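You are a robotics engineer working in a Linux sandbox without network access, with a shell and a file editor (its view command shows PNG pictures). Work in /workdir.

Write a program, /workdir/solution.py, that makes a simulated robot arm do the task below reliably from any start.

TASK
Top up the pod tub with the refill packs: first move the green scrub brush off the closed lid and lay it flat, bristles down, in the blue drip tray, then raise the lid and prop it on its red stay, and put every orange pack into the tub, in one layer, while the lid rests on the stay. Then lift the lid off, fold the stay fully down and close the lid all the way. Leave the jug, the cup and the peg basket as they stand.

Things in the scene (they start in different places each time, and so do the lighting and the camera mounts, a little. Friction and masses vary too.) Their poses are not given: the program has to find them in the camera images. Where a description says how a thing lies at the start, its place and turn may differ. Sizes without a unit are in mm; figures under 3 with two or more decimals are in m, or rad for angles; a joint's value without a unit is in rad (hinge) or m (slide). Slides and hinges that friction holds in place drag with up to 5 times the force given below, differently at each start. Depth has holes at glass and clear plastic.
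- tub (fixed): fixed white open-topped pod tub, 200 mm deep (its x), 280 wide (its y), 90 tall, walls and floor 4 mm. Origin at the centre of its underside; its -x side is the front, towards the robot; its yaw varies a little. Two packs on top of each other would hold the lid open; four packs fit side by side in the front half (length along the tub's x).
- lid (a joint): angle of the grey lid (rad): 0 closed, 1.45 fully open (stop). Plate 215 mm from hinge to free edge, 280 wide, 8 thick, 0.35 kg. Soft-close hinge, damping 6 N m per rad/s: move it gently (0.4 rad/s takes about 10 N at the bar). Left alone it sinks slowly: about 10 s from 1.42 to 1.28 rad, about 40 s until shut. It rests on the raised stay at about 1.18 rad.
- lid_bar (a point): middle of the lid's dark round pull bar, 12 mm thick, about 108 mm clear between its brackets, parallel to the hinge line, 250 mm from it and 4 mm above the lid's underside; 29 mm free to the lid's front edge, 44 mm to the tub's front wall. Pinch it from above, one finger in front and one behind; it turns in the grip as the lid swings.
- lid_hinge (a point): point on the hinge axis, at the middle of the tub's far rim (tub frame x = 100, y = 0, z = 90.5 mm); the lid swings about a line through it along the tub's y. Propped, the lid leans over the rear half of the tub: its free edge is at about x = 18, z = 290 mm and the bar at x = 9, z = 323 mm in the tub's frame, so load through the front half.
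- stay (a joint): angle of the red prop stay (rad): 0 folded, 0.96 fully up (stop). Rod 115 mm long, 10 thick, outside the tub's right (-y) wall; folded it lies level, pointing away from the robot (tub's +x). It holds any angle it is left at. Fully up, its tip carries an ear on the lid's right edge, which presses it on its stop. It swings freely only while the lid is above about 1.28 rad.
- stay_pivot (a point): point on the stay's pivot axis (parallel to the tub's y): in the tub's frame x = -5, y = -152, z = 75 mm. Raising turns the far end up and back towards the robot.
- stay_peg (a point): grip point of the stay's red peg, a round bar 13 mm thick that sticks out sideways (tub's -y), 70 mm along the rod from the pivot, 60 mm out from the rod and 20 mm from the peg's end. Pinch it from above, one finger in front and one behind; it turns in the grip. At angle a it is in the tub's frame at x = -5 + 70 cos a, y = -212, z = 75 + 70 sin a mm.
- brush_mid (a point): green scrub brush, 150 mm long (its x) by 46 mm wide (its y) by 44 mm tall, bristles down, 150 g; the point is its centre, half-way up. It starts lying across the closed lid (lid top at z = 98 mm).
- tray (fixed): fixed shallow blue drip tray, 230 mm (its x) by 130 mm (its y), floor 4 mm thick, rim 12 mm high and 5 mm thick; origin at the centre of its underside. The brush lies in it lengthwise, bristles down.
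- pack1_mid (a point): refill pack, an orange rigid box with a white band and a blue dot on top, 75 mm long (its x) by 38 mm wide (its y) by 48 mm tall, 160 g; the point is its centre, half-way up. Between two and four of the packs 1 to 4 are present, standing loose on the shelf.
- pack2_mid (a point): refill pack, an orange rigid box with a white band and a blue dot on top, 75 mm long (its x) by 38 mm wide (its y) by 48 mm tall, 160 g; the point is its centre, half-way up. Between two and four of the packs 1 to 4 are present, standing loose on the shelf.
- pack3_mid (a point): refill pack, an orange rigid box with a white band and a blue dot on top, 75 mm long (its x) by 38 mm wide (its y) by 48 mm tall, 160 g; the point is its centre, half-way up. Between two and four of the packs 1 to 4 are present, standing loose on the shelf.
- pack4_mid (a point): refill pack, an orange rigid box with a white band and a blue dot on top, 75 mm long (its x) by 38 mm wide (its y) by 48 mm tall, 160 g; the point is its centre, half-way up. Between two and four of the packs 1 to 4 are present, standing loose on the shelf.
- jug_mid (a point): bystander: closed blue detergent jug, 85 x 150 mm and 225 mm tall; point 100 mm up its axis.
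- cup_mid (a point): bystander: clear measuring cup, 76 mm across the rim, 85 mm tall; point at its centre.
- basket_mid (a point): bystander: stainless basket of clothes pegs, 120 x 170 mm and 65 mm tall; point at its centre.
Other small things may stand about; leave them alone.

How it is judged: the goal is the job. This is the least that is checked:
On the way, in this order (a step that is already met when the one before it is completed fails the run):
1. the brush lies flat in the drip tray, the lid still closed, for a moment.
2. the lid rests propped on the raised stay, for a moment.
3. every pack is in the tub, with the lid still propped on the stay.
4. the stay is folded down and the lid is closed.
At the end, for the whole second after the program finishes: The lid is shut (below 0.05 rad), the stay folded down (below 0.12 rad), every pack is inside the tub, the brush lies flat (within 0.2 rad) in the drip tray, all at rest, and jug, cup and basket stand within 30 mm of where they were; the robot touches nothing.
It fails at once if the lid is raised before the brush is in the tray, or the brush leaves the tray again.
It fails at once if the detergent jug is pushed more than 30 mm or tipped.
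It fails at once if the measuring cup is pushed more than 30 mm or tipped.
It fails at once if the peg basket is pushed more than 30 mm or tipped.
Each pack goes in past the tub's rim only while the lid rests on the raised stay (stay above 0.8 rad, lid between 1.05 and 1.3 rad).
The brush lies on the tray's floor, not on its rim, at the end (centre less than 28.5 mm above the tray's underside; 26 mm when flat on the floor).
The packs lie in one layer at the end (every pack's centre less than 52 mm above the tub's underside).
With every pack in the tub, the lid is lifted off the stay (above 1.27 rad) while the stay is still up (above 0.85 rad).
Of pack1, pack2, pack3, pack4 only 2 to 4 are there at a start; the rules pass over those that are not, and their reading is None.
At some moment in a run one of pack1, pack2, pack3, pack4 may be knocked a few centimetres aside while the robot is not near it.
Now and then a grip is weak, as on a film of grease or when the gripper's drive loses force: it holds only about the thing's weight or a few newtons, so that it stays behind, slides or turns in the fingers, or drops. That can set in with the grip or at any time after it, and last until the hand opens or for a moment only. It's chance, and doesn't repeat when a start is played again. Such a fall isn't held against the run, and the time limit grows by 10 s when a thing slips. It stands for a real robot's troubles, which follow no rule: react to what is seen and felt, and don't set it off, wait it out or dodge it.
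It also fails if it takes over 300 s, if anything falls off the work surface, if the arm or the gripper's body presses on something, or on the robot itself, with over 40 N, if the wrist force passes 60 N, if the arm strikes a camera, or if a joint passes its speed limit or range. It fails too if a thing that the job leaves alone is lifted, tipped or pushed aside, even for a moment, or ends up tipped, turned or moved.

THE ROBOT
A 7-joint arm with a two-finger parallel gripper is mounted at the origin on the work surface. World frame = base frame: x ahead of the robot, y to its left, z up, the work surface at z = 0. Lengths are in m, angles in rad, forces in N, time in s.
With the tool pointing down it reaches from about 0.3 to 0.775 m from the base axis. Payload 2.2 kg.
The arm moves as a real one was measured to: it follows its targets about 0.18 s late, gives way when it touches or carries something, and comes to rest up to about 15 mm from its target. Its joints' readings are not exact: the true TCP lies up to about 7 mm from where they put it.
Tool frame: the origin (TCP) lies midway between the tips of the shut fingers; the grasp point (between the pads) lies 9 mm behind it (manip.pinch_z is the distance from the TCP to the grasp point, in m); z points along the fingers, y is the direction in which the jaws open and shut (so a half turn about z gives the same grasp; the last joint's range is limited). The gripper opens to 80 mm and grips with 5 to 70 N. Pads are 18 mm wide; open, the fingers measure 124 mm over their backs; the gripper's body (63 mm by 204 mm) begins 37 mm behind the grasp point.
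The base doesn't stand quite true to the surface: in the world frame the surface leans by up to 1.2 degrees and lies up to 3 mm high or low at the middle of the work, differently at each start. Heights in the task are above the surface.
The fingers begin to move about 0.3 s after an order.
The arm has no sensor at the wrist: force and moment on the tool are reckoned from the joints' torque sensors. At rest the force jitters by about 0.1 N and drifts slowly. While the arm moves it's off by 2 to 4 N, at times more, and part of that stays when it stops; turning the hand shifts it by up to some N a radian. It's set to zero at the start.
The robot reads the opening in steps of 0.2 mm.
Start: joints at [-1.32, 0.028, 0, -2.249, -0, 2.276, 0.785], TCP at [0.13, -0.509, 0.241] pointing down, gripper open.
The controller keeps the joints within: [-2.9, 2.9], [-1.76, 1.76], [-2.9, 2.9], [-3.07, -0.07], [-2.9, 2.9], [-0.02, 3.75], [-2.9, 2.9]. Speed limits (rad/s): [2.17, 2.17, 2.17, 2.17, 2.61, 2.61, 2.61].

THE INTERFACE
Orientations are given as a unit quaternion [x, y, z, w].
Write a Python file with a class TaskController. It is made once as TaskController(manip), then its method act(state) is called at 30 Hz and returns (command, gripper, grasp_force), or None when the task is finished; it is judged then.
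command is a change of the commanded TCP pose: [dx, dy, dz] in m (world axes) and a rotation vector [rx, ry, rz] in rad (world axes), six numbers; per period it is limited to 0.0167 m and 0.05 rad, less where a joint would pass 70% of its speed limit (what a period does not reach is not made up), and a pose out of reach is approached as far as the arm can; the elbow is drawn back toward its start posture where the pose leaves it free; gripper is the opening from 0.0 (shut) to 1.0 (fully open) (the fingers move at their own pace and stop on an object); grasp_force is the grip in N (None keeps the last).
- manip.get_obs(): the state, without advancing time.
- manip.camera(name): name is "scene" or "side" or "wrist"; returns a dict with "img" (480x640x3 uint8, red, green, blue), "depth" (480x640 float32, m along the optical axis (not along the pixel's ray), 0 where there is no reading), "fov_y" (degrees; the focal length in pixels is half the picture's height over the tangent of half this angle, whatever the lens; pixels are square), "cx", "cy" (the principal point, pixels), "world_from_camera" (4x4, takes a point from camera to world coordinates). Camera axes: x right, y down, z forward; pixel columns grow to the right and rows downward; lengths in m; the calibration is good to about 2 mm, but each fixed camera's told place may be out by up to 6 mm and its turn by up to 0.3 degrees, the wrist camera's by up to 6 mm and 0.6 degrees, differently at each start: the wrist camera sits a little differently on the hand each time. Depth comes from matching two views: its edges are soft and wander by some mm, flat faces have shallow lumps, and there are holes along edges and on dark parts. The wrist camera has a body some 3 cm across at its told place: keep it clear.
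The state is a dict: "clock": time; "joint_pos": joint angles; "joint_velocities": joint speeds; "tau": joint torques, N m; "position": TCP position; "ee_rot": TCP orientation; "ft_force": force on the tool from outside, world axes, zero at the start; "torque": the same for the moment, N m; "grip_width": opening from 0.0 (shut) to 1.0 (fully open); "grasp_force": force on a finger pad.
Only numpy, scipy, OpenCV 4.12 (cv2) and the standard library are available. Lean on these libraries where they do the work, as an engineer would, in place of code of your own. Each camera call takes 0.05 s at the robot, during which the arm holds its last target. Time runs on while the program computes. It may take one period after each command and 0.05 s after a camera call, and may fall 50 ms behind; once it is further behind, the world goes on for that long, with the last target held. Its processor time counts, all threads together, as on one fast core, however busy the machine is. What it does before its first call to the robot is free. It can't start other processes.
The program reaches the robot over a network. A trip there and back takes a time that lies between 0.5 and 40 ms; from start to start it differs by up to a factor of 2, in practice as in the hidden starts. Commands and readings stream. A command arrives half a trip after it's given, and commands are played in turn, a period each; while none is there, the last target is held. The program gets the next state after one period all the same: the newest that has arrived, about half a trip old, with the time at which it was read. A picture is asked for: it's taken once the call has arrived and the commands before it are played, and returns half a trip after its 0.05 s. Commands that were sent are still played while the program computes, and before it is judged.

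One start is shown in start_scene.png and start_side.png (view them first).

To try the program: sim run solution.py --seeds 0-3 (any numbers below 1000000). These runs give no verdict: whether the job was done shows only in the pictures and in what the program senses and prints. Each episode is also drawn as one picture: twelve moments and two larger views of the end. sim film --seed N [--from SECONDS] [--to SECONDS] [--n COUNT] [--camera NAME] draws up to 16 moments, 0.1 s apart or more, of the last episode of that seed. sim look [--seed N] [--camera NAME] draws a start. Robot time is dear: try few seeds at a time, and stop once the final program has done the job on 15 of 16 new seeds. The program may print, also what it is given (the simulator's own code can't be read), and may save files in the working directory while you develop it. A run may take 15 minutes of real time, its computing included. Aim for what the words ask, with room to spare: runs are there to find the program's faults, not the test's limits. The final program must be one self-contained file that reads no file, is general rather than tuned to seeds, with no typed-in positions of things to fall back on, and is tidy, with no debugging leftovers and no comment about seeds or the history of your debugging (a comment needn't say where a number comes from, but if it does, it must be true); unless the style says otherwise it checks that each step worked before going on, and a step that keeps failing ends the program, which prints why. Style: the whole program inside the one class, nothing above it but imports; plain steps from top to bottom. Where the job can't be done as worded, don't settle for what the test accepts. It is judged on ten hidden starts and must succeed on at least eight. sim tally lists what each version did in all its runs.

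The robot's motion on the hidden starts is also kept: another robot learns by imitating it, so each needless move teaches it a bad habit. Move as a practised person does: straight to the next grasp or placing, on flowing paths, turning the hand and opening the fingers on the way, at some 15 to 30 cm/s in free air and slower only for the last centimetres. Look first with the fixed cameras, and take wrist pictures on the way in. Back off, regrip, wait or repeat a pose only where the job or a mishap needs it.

View /workdir/start_scene.png

View /workdir/start_side.png

```bash
cd /workdir; ls -la; sim --help; sim run --help; sim look --help; sim film --help; nproc; python3 -V
```

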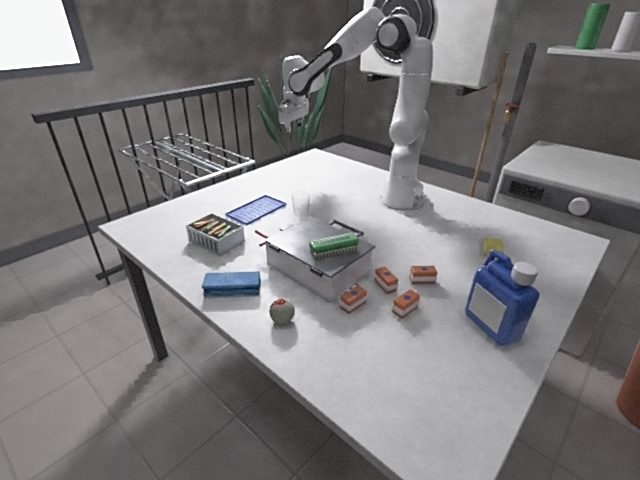

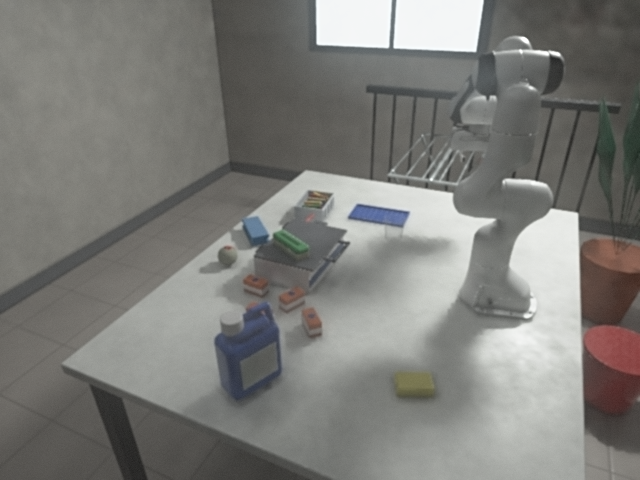

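```text
total 792
drwxr-xr-x  3 agent agent   4096 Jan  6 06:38 .
drwxr-xr-x 23 root  root    4096 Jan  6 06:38 ..
drwxr-xr-x  2 agent agent   4096 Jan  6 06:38 pics
-rw-r--r--  1 agent agent 440601 Jan  1  1970 start_scene.png
-rw-r--r--  1 agent agent 353605 Jan  1  1970 start_side.png
usage: sim [-h] {run,look,film,tally} ...

positional arguments:
  {run,look,film,tally}

options:
  -h, --help            show this help message and exit
usage: sim run [-h] [--seeds SEEDS] [--film] program

positional arguments:
  program

options:
  -h, --help     show this help message and exit
  --seeds SEEDS
  --film
usage: sim look [-h] [--seed SEED] [--camera CAMERA]

options:
  -h, --help       show this help message and exit
  --seed SEED
  --camera CAMERA
usage: sim film [-h] [--seed SEED] [--from START] [--to STOP] [--n N]
                [--camera CAMERA]

options:
  -h, --help       show this help message and exit
  --seed SEED
  --from START
  --to STOP
  --n N
  --camera CAMERA
4
Python 3.13.15
```

```bash
cd /workdir; mkdir -p data dev; cat > dev/cap.py <<'E'
import numpy as np, pickle, os, time
class TaskController:
    def __init__(s, manip):
        s.m=manip
        print([a for a in dir(manip) if not a.startswith('_')], manip.pinch_z)
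    def act(s, st):
        d={n:s.m.camera(n) for n in ('scene','side','wrist')}
        d['st']=st
        k=len([f for f in os.listdir('/workdir/data') if f.startswith('cap')])
        pickle.dump(d,open('/workdir/data/cap%d_%d.pkl'%(k,int(d['scene']['img'].sum())%1000),'wb'))
        print(st)
        for n in ('scene','side','wrist'):
            print(n,{k:v for k,v in d[n].items() if k not in('img','depth')})
        return None
E
time sim run dev/cap.py --seeds 0-7 > dev/log 2>&1; head -70 dev/log; ls data pics; python3 -c "import matplotlib"
```

```text
seed 0: ran (1.57 s)
  peaks (forces smoothed over 0.04 s; joint_speed as a share of its limit): {'wrist_N': 0.11, 'joint_speed': 0.0}
  printed:
    ['MotionError', 'camera', 'get_obs', 'pinch_z'] 0.0088
    {'clock': 0.0, 'joint_pos': array([-1.32010077e+00,  2.64363894e-02,  1.23255612e-04, -2.24804355e+00,
           -2.13816810e-08,  2.27614630e+00,  7.85409374e-01]), 'joint_velocities': array([-0.00188923, -0.0006638 , -0.00164509,  0.00010764,  0.00073278,
            0.0025554 ,  0.00021816]), 'tau': array([ -0.09489739, -28.6324984 ,  -0.0356877 ,  20.79952242,
             0.48024297,   2.23020367,   0.22056234]), 'position': array([ 0.13039203, -0.50891674,  0.24209927]), 'ee_rot': array([ 7.89995051e-01, -6.13112653e-01,  6.59206931e-04,  5.09543611e-04]), 'ft_force': array([0., 0., 0.]), 'torque': array([-0.00156379, -0.00101152, -0.00235219]), 'grasp_force': 0.0, 'grip_width': 1.0002484472049689}
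    scene {'fov_y': 64.65565732997945, 'cx': 318.1498961839875, 'cy': 242.20862510100807, 'world_from_camera': array([[-0.64057928,  0.42769739, -0.63775632,  1.34407804],
           [ 0.76769484,  0.37551663, -0.51926091,  0.71891726],
           [ 0.01740157, -0.82223002, -0.56888925,  0.79495919],
           [ 0.        ,  0.        ,  0.        ,  1.        ]])}
    side {'fov_y': 53.951845043851684, 'cx': 311.540826570689, 'cy': 241.479425742308, 'world_from_camera': array([[-0.88617261, -0.2449515 ,  0.39331522, -0.055946  ],
           [-0.46321036,  0.4470996 , -0.76520462,  1.27907354],
           [ 0.01158694, -0.86029106, -0.50967149,  0.90329725],
           [ 0.        ,  0.        ,  0.        ,  1.        ]])}
    wrist {'fov_y': 50.585583039958685, 'cx': 320.5570396179394, 'cy': 235.99581191202589, 'world_from_camera': array([[-9.68609932e-01, -2.33361468e-01, -8.56576024e-02,
             1.31271932e-01],
           [-2.48584509e-01,  9.10305116e-01,  3.30983892e-01,
            -5.85888330e-01],
           [ 7.35666889e-04,  3.41887438e-01, -9.39740623e-01,
             3.33387405e-01],
           [ 0.00000000e+00,  0.00000000e+00,  0.00000000e+00,
             1.00000000e+00]])}
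seed 1: ran (1.56 s)
  peaks (forces smoothed over 0.04 s; joint_speed as a share of its limit): {'wrist_N': 0.06, 'joint_speed': 0.0}
  printed:
    ['MotionError', 'camera', 'get_obs', 'pinch_z'] 0.0088
    {'clock': 0.0, 'joint_pos': array([-1.32009910e+00,  2.64365208e-02,  1.01123511e-04, -2.24805247e+00,
            1.62894754e-06,  2.27616073e+00,  7.85397565e-01]), 'joint_velocities': array([-0.00160744, -0.00015158,  0.00210652,  0.00199831,  0.00162314,
            0.00183116,  0.00066365]), 'tau': array([  0.46867225, -28.78149515,   0.5201678 ,  20.74359399,
             0.49136659,   2.2237268 ,   0.21993674]), 'position': array([ 0.13038163, -0.50891893,  0.2420966 ]), 'ee_rot': array([ 7.89992068e-01, -6.13116492e-01,  6.61531932e-04,  5.10939495e-04]), 'ft_force': array([0., 0., 0.]), 'torque': array([ 0.00232116, -0.00531071,  0.00157123]), 'grasp_force': 0.0, 'grip_width': 1.0002484472049689}
    scene {'fov_y': 64.65565732997945, 'cx': 318.1498961839875, 'cy': 242.20862510100807, 'world_from_camera': array([[-0.62216751,  0.41448483, -0.66416106,  1.35926922],
           [ 0.78272147,  0.34662101, -0.51691486,  0.70486932],
           [ 0.01595881, -0.84146075, -0.54008251,  0.73456072],
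           [ 0.        ,  0.        ,  0.        ,  1.        ]])}
    side {'fov_y': 53.951845043851684, 'cx': 311.540826570689, 'cy': 241.479425742308, 'world_from_camera': array([[-0.89695157, -0.22305512,  0.38173852, -0.04202783],
           [-0.44211612,  0.45904358, -0.77059219,  1.30471363],
           [-0.00335009, -0.85995663, -0.51035612,  0.91105661],
           [ 0.        ,  0.        ,  0.        ,  1.        ]])}
    wrist {'fov_y': 50.585583039958685, 'cx': 320.5570396179394, 'cy': 235.99581191202589, 'world_from_camera': array([[-9.68614485e-01, -2.33344810e-01, -8.56515013e-02,
             1.31266965e-01],
           [-2.48566768e-01,  9.10309916e-01,  3.30984015e-01,
            -5.85888792e-01],
           [ 7.36009133e-04,  3.41886028e-01, -9.39741136e-01,
             3.33388671e-01],
           [ 0.00000000e+00,  0.00000000e+00,  0.00000000e+00,
             1.00000000e+00]])}
seed 2: ran (1.54 s)
  peaks (forces smoothed over 0.04 s; joint_speed as a share of its limit): {'wrist_N': 0.1, 'joint_speed': 0.0}
  printed:
    ['MotionError', 'camera', 'get_obs', 'pinch_z'] 0.0088
    {'clock': 0.0, 'joint_pos': array([-1.32008006e+00,  2.64434224e-02,  1.31268041e-04, -2.24804353e+00,
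           -4.82083806e-06,  2.27616663e+00,  7.85401401e-01]), 'joint_velocities': array([ 0.00110389,  0.00037639,  0.00134161, -0.00095182,  0.00098614,
            0.00054197,  0.00032993]), 'tau': array([ -0.22986743, -28.59183694,  -0.18934252,  20.81605681,
             0.48833193,   2.23489725,   0.19687042]), 'position': array([ 0.1304071 , -0.50891682,  0.24209738]), 'ee_rot': array([ 7.90007247e-01, -6.13096929e-01,  6.63417144e-04,  5.14979812e-04]), 'ft_force': array([0., 0., 0.]), 'torque': array([ 0.00058458,  0.00304978, -0.00166102]), 'grasp_force': 0.0, 'grip_width': 1.0002484472049689}
    scene {'fov_y': 64.65565732997945, 'cx': 318.1498961839875, 'cy': 242.20862510100807, 'world_from_camera': array([[-0.63595194,  0.4401773 , -0.63388412,  1.35977184],
           [ 0.77163479,  0.34987767, -0.5311924 ,  0.7245057 ],
           [-0.01203694, -0.82693988, -0.5621615 ,  0.78149573],
           [ 0.        ,  0.        ,  0.        ,  1.        ]])}
    side {'fov_y': 53.951845043851684, 'cx': 311.540826570689, 'cy': 241.479425742308, 'world_from_camera': array([[-0.8883009 , -0.23372063,  0.3953431 , -0.06326355],
           [-0.45923451,  0.46143727, -0.75906476,  1.29386886],
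           [-0.00501695, -0.85583311, -0.51722773,  0.93886345],
           [ 0.        ,  0.        ,  0.        ,  1.        ]])}
    wrist {'fov_y': 50.585583039958685, 'cx': 320.5570396179394, 'cy': 235.99581191202589, 'world_from_camera': array([[-9.68605153e-01, -2.33379058e-01, -8.56637223e-02,
             1.31298059e-01],
           [-2.48603132e-01,  9.10300456e-01,  3.30982722e-01,
            -5.85880301e-01],
           [ 7.35289574e-04,  3.41887840e-01, -9.39740477e-01,
             3.33385520e-01],
data:
cap0_667.pkl
cap1_632.pkl
cap2_588.pkl
cap3_13.pkl
cap4_323.pkl
cap5_356.pkl
cap6_898.pkl
cap7_153.pkl

pics:

real	0m19.128s
user	0m0.032s
sys	0m0.004s
Traceback (most recent call last):
  File "<string>", line 1, in <module>
    import matplotlib
ModuleNotFoundError: No module named 'matplotlib'
```

```bash
cd /workdir; cat > dev/u.py <<'E'
import numpy as np, pickle, glob, cv2
def load(k): return pickle.load(open(glob.glob('/workdir/data/cap%d_*'%k)[0],'rb'))
def cloud(c):
    f=240/np.tan(np.radians(c['fov_y'])/2); v,u=np.mgrid[:480,:640]; d=c['depth']
    P=np.stack([(u-c['cx'])/f*d,(v-c['cy'])/f*d,d],-1); T=c['world_from_camera']
    return P@T[:3,:3].T+T[:3,3]
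def top(cs,res=0.002,x=(0.0,1.0),y=(-0.7,0.7),zm=0.35):
    H=int((x[1]-x[0])/res);W=int((y[1]-y[0])/res)
    im=np.zeros((H,W,3),np.uint8); zi=np.zeros((H,W))
    P=np.concatenate([cloud(c)[c['depth']>0] for c in cs]);C=np.concatenate([c['img'][c['depth']>0] for c in cs])
    o=np.argsort(P[:,2]);P=P[o];C=C[o]
    r=((x[1]-P[:,0])/res).astype(int);q=((y[1]-P[:,1])/res).astype(int)
    m=(r>=0)&(r<H-1)&(q>=0)&(q<W-1)&(P[:,2]<zm)&(P[:,2]>-.05)
    for a,b in((1,1),(0,1),(1,0),(0,0)):
        im[r[m]+a,q[m]+b]=C[m]; zi[r[m]+a,q[m]+b]=P[m,2]
    return im[...,::-1],zi
E
cd dev; python3 -c "
from u import *
ims=[];sc=[]
for k in range(8):
    d=load(k); im,z=top([d['scene'],d['side']],x=(0.1,.9),y=(-.65,.65)); ims.append(im); sc.append(d['scene']['img'][120:400,60:620,::-1])
cv2.imwrite('t.png',np.vstack([np.hstack(ims[i:i+2]) for i in (0,2,4,6)]))
cv2.imwrite('s.png',np.vstack([np.hstack(sc[i:i+2]) for i in (0,2,4,6)]))
d=load(0)
o=[]
for n in ('scene','side','wrist'):
    z=cloud(d[n])[...,2]; zi=cv2.applyColorMap(np.clip((z+.02)/.14*255,0,255).astype(np.uint8),cv2.COLORMAP_TURBO); zi[d[n]['depth']==0]=0
    o.append(np.hstack([d[n]['img'][...,::-1],zi]))
cv2.imwrite('d.png',np.vstack(o))
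"
```

View /workdir/dev/t.png

View /workdir/dev/s.png

View /workdir/dev/d.png

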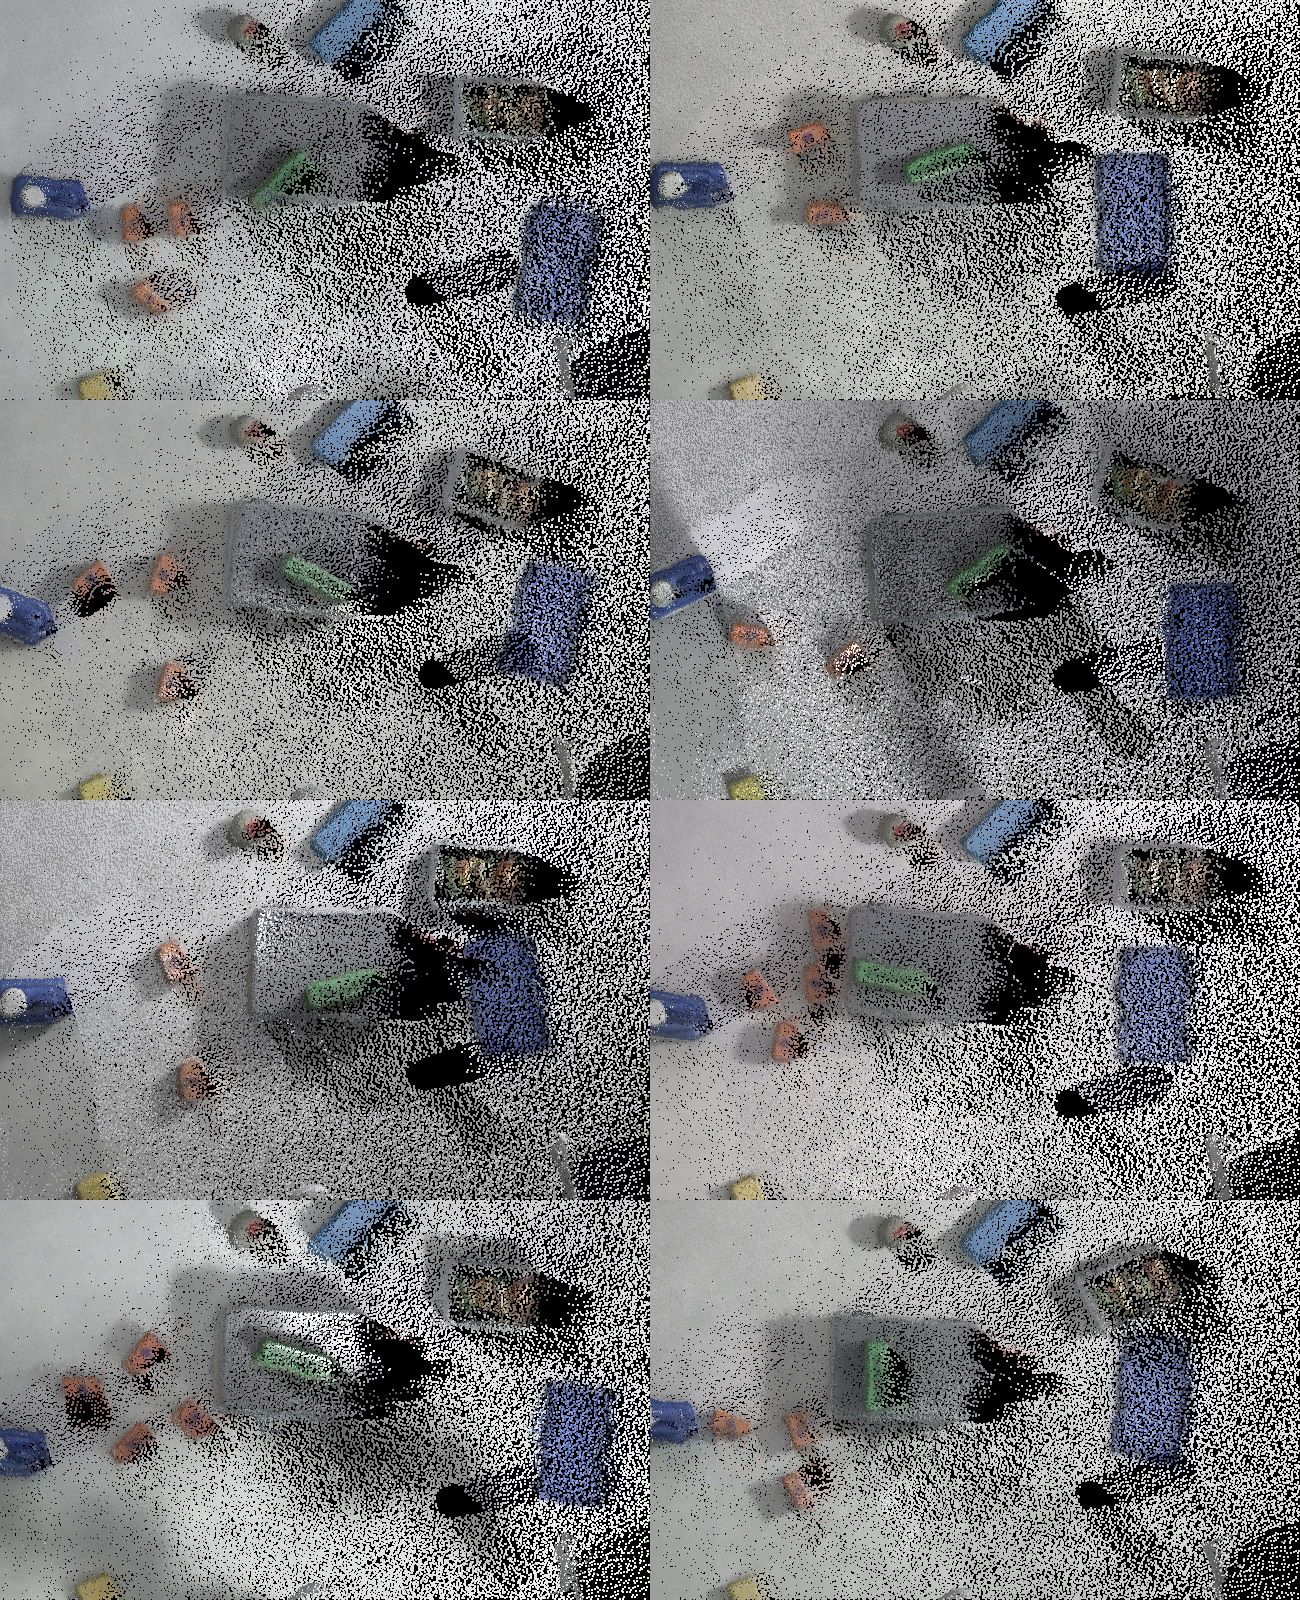

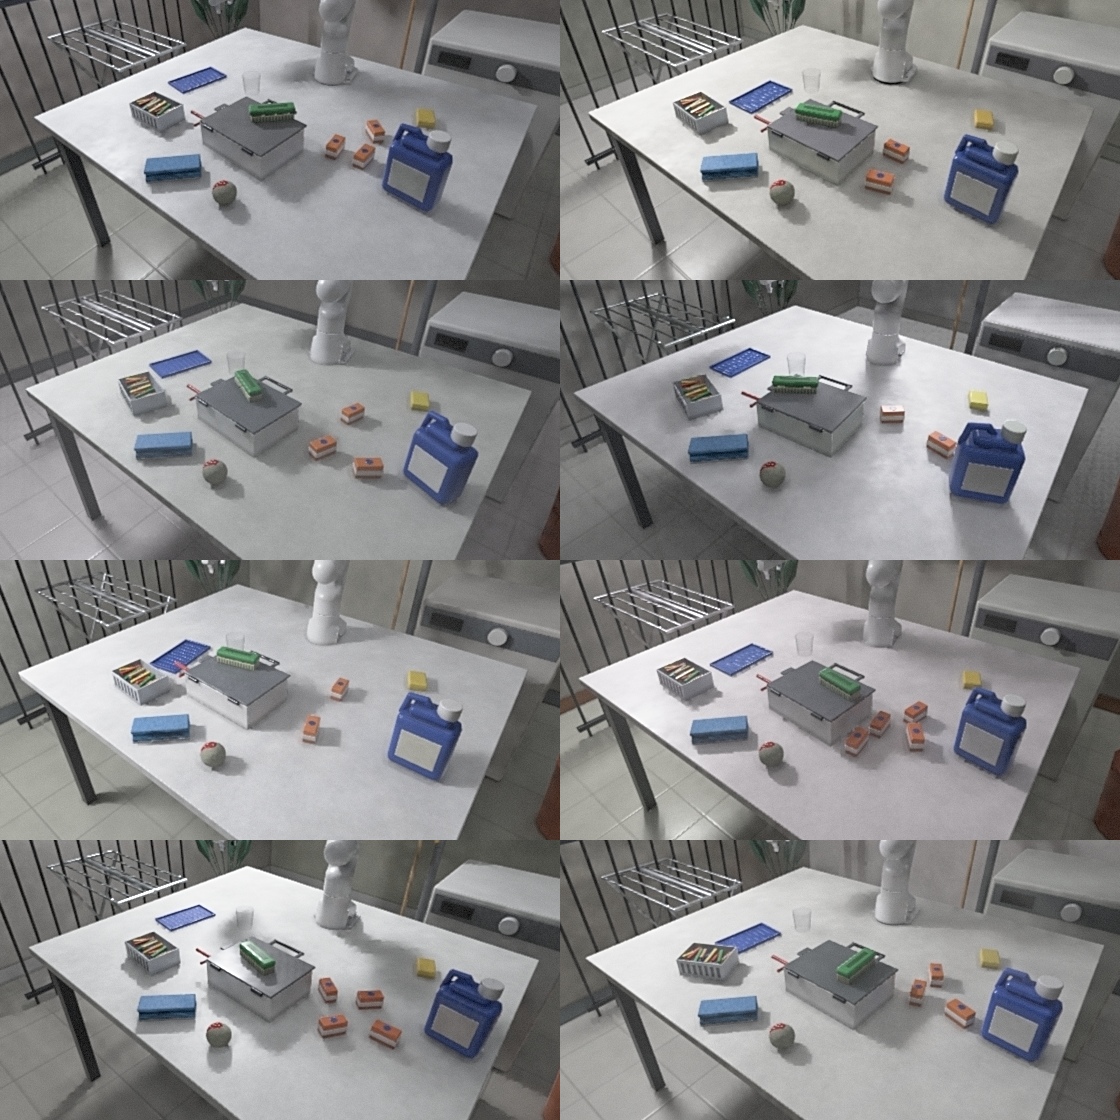

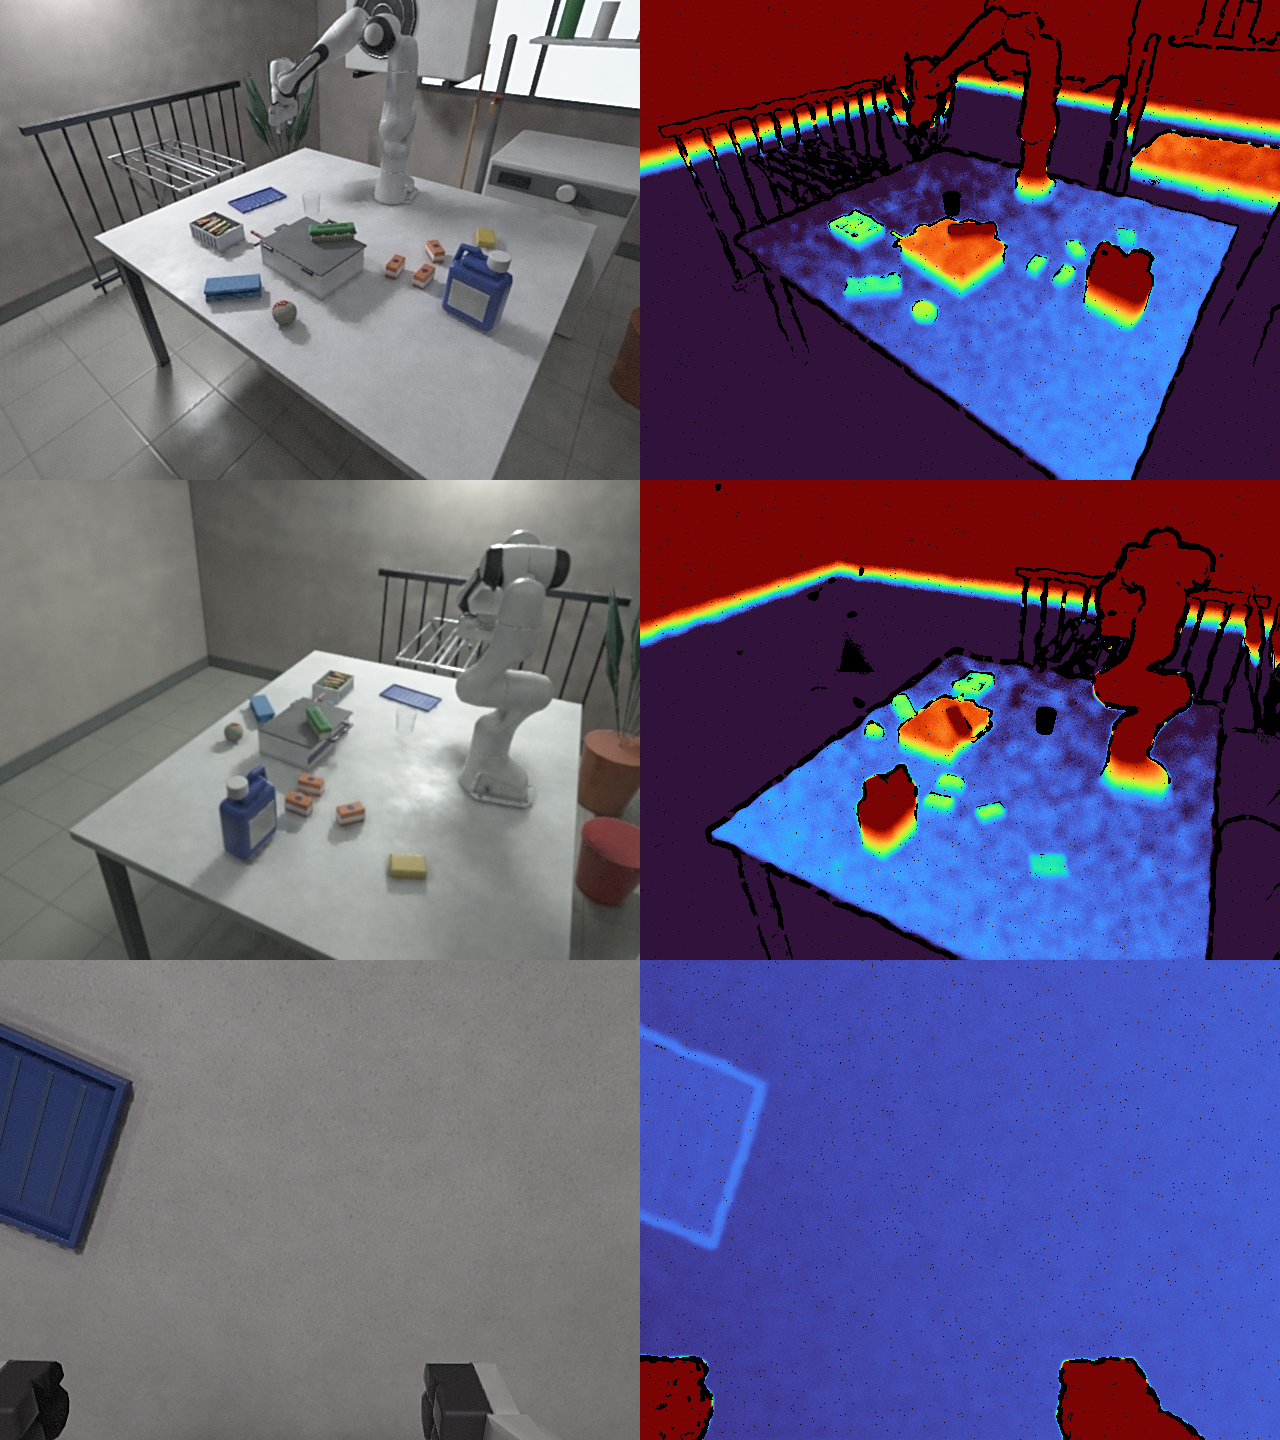

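```bash
cd /workdir; sim run dev/cap.py --seeds 8-35 > dev/log 2>&1; cd dev; python3 -c "
from u import *
from scipy.spatial.transform import Rotation as R
ims=[]
for k in range(8,36):
    d=load(k); im,z=top([d['scene'],d['side']],res=.0033,x=(0.15,.85),y=(-.62,.7)); ims.append(im)
cv2.imwrite('t.png',np.vstack([np.hstack(ims[i:i+4]) for i in range(0,28,4)]))
o=[]
for k in range(8):
    d=load(k);c=d['wrist'];st=d['st'];Rm=R.from_quat(st['ee_rot']).as_matrix()
    P=(cloud(c)-st['position'])@Rm
    zi=cv2.applyColorMap(np.clip((P[...,0]+.005)/.025*255,0,255).astype(np.uint8),cv2.COLORMAP_TURBO); zi[c['depth']==0]=0
    o.append(np.hstack([np.clip(c['img'][360:,:,::-1]*1.5,0,255).astype(np.uint8),zi[360:]]))
    T=c['world_from_camera']
    if k==0: print(Rm.T@T[:3,:3],Rm.T@(T[:3,3]-st['position']))
    m=(c['depth']>0)&(c['depth']<.16)
    for s in(-1,1):
        Q=P[m&(P[...,1]*s>0)]
        print(k,s,len(Q),np.round(1000*np.percentile(Q,[2,50,98],axis=0).T,1).tolist())
cv2.imwrite('d.png',np.vstack(o))
"
```

View /workdir/dev/t.png

View /workdir/dev/d.png

```text
[[ 3.92929943e-04 -9.39165172e-01 -3.43465611e-01]
 [ 9.99999653e-01  1.16773503e-04  8.24711968e-04]
 [-7.34433075e-04 -3.43465815e-01  9.39164892e-01]] [ 0.07492911  0.01824111 -0.09116241]
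0 -1 4659 [[-14.3, 1.3, 5.5], [-49.9, -39.9, -38.4], [-16.2, -7.4, 9.2]]
0 1 7264 [[-15.2, 4.3, 5.8], [41.1, 47.9, 61.0], [-22.6, -13.2, 11.1]]
1 -1 3641 [[-13.3, 4.4, 10.4], [-54.7, -39.9, -38.6], [-18.6, -9.5, 15.6]]
1 1 9395 [[-9.6, 9.4, 11.2], [40.9, 48.4, 61.0], [-27.7, -18.0, 5.1]]
2 -1 4645 [[-14.9, 3.3, 6.8], [-50.3, -38.2, -36.6], [-19.3, -9.7, 10.6]]
2 1 7564 [[-14.3, 5.9, 7.4], [42.5, 49.4, 61.9], [-24.1, -15.2, 7.9]]
3 -1 2656 [[-16.1, -2.1, 6.8], [-55.6, -44.4, -43.1], [-13.2, -6.6, 11.3]]
3 1 7579 [[-11.7, 6.8, 8.3], [36.6, 44.3, 55.7], [-25.0, -15.2, 6.6]]
4 -1 3566 [[-10.4, 4.6, 9.8], [-47.2, -38.4, -37.2], [-20.5, -11.0, 4.1]]
4 1 8463 [[-8.9, 9.2, 10.8], [42.4, 49.3, 61.0], [-27.4, -18.1, 3.5]]
5 -1 6222 [[-14.2, 3.2, 10.3], [-53.8, -40.7, -39.0], [-12.7, -6.9, 19.3]]
5 1 13601 [[-8.6, 8.9, 12.2], [40.7, 49.9, 64.8], [-28.7, -12.2, 10.7]]
6 -1 6359 [[-4.4, 6.8, 14.1], [-48.5, -38.7, -37.2], [-14.6, -7.9, 10.0]]
6 1 14128 [[-4.8, 12.1, 15.2], [42.0, 51.5, 65.5], [-31.8, -14.6, 5.9]]
7 -1 3542 [[-18.0, 2.2, 9.2], [-54.4, -42.1, -40.9], [-15.4, -7.4, 13.0]]
7 1 9522 [[-10.3, 8.9, 11.0], [38.9, 46.5, 58.6], [-27.6, -17.1, 9.7]]
```

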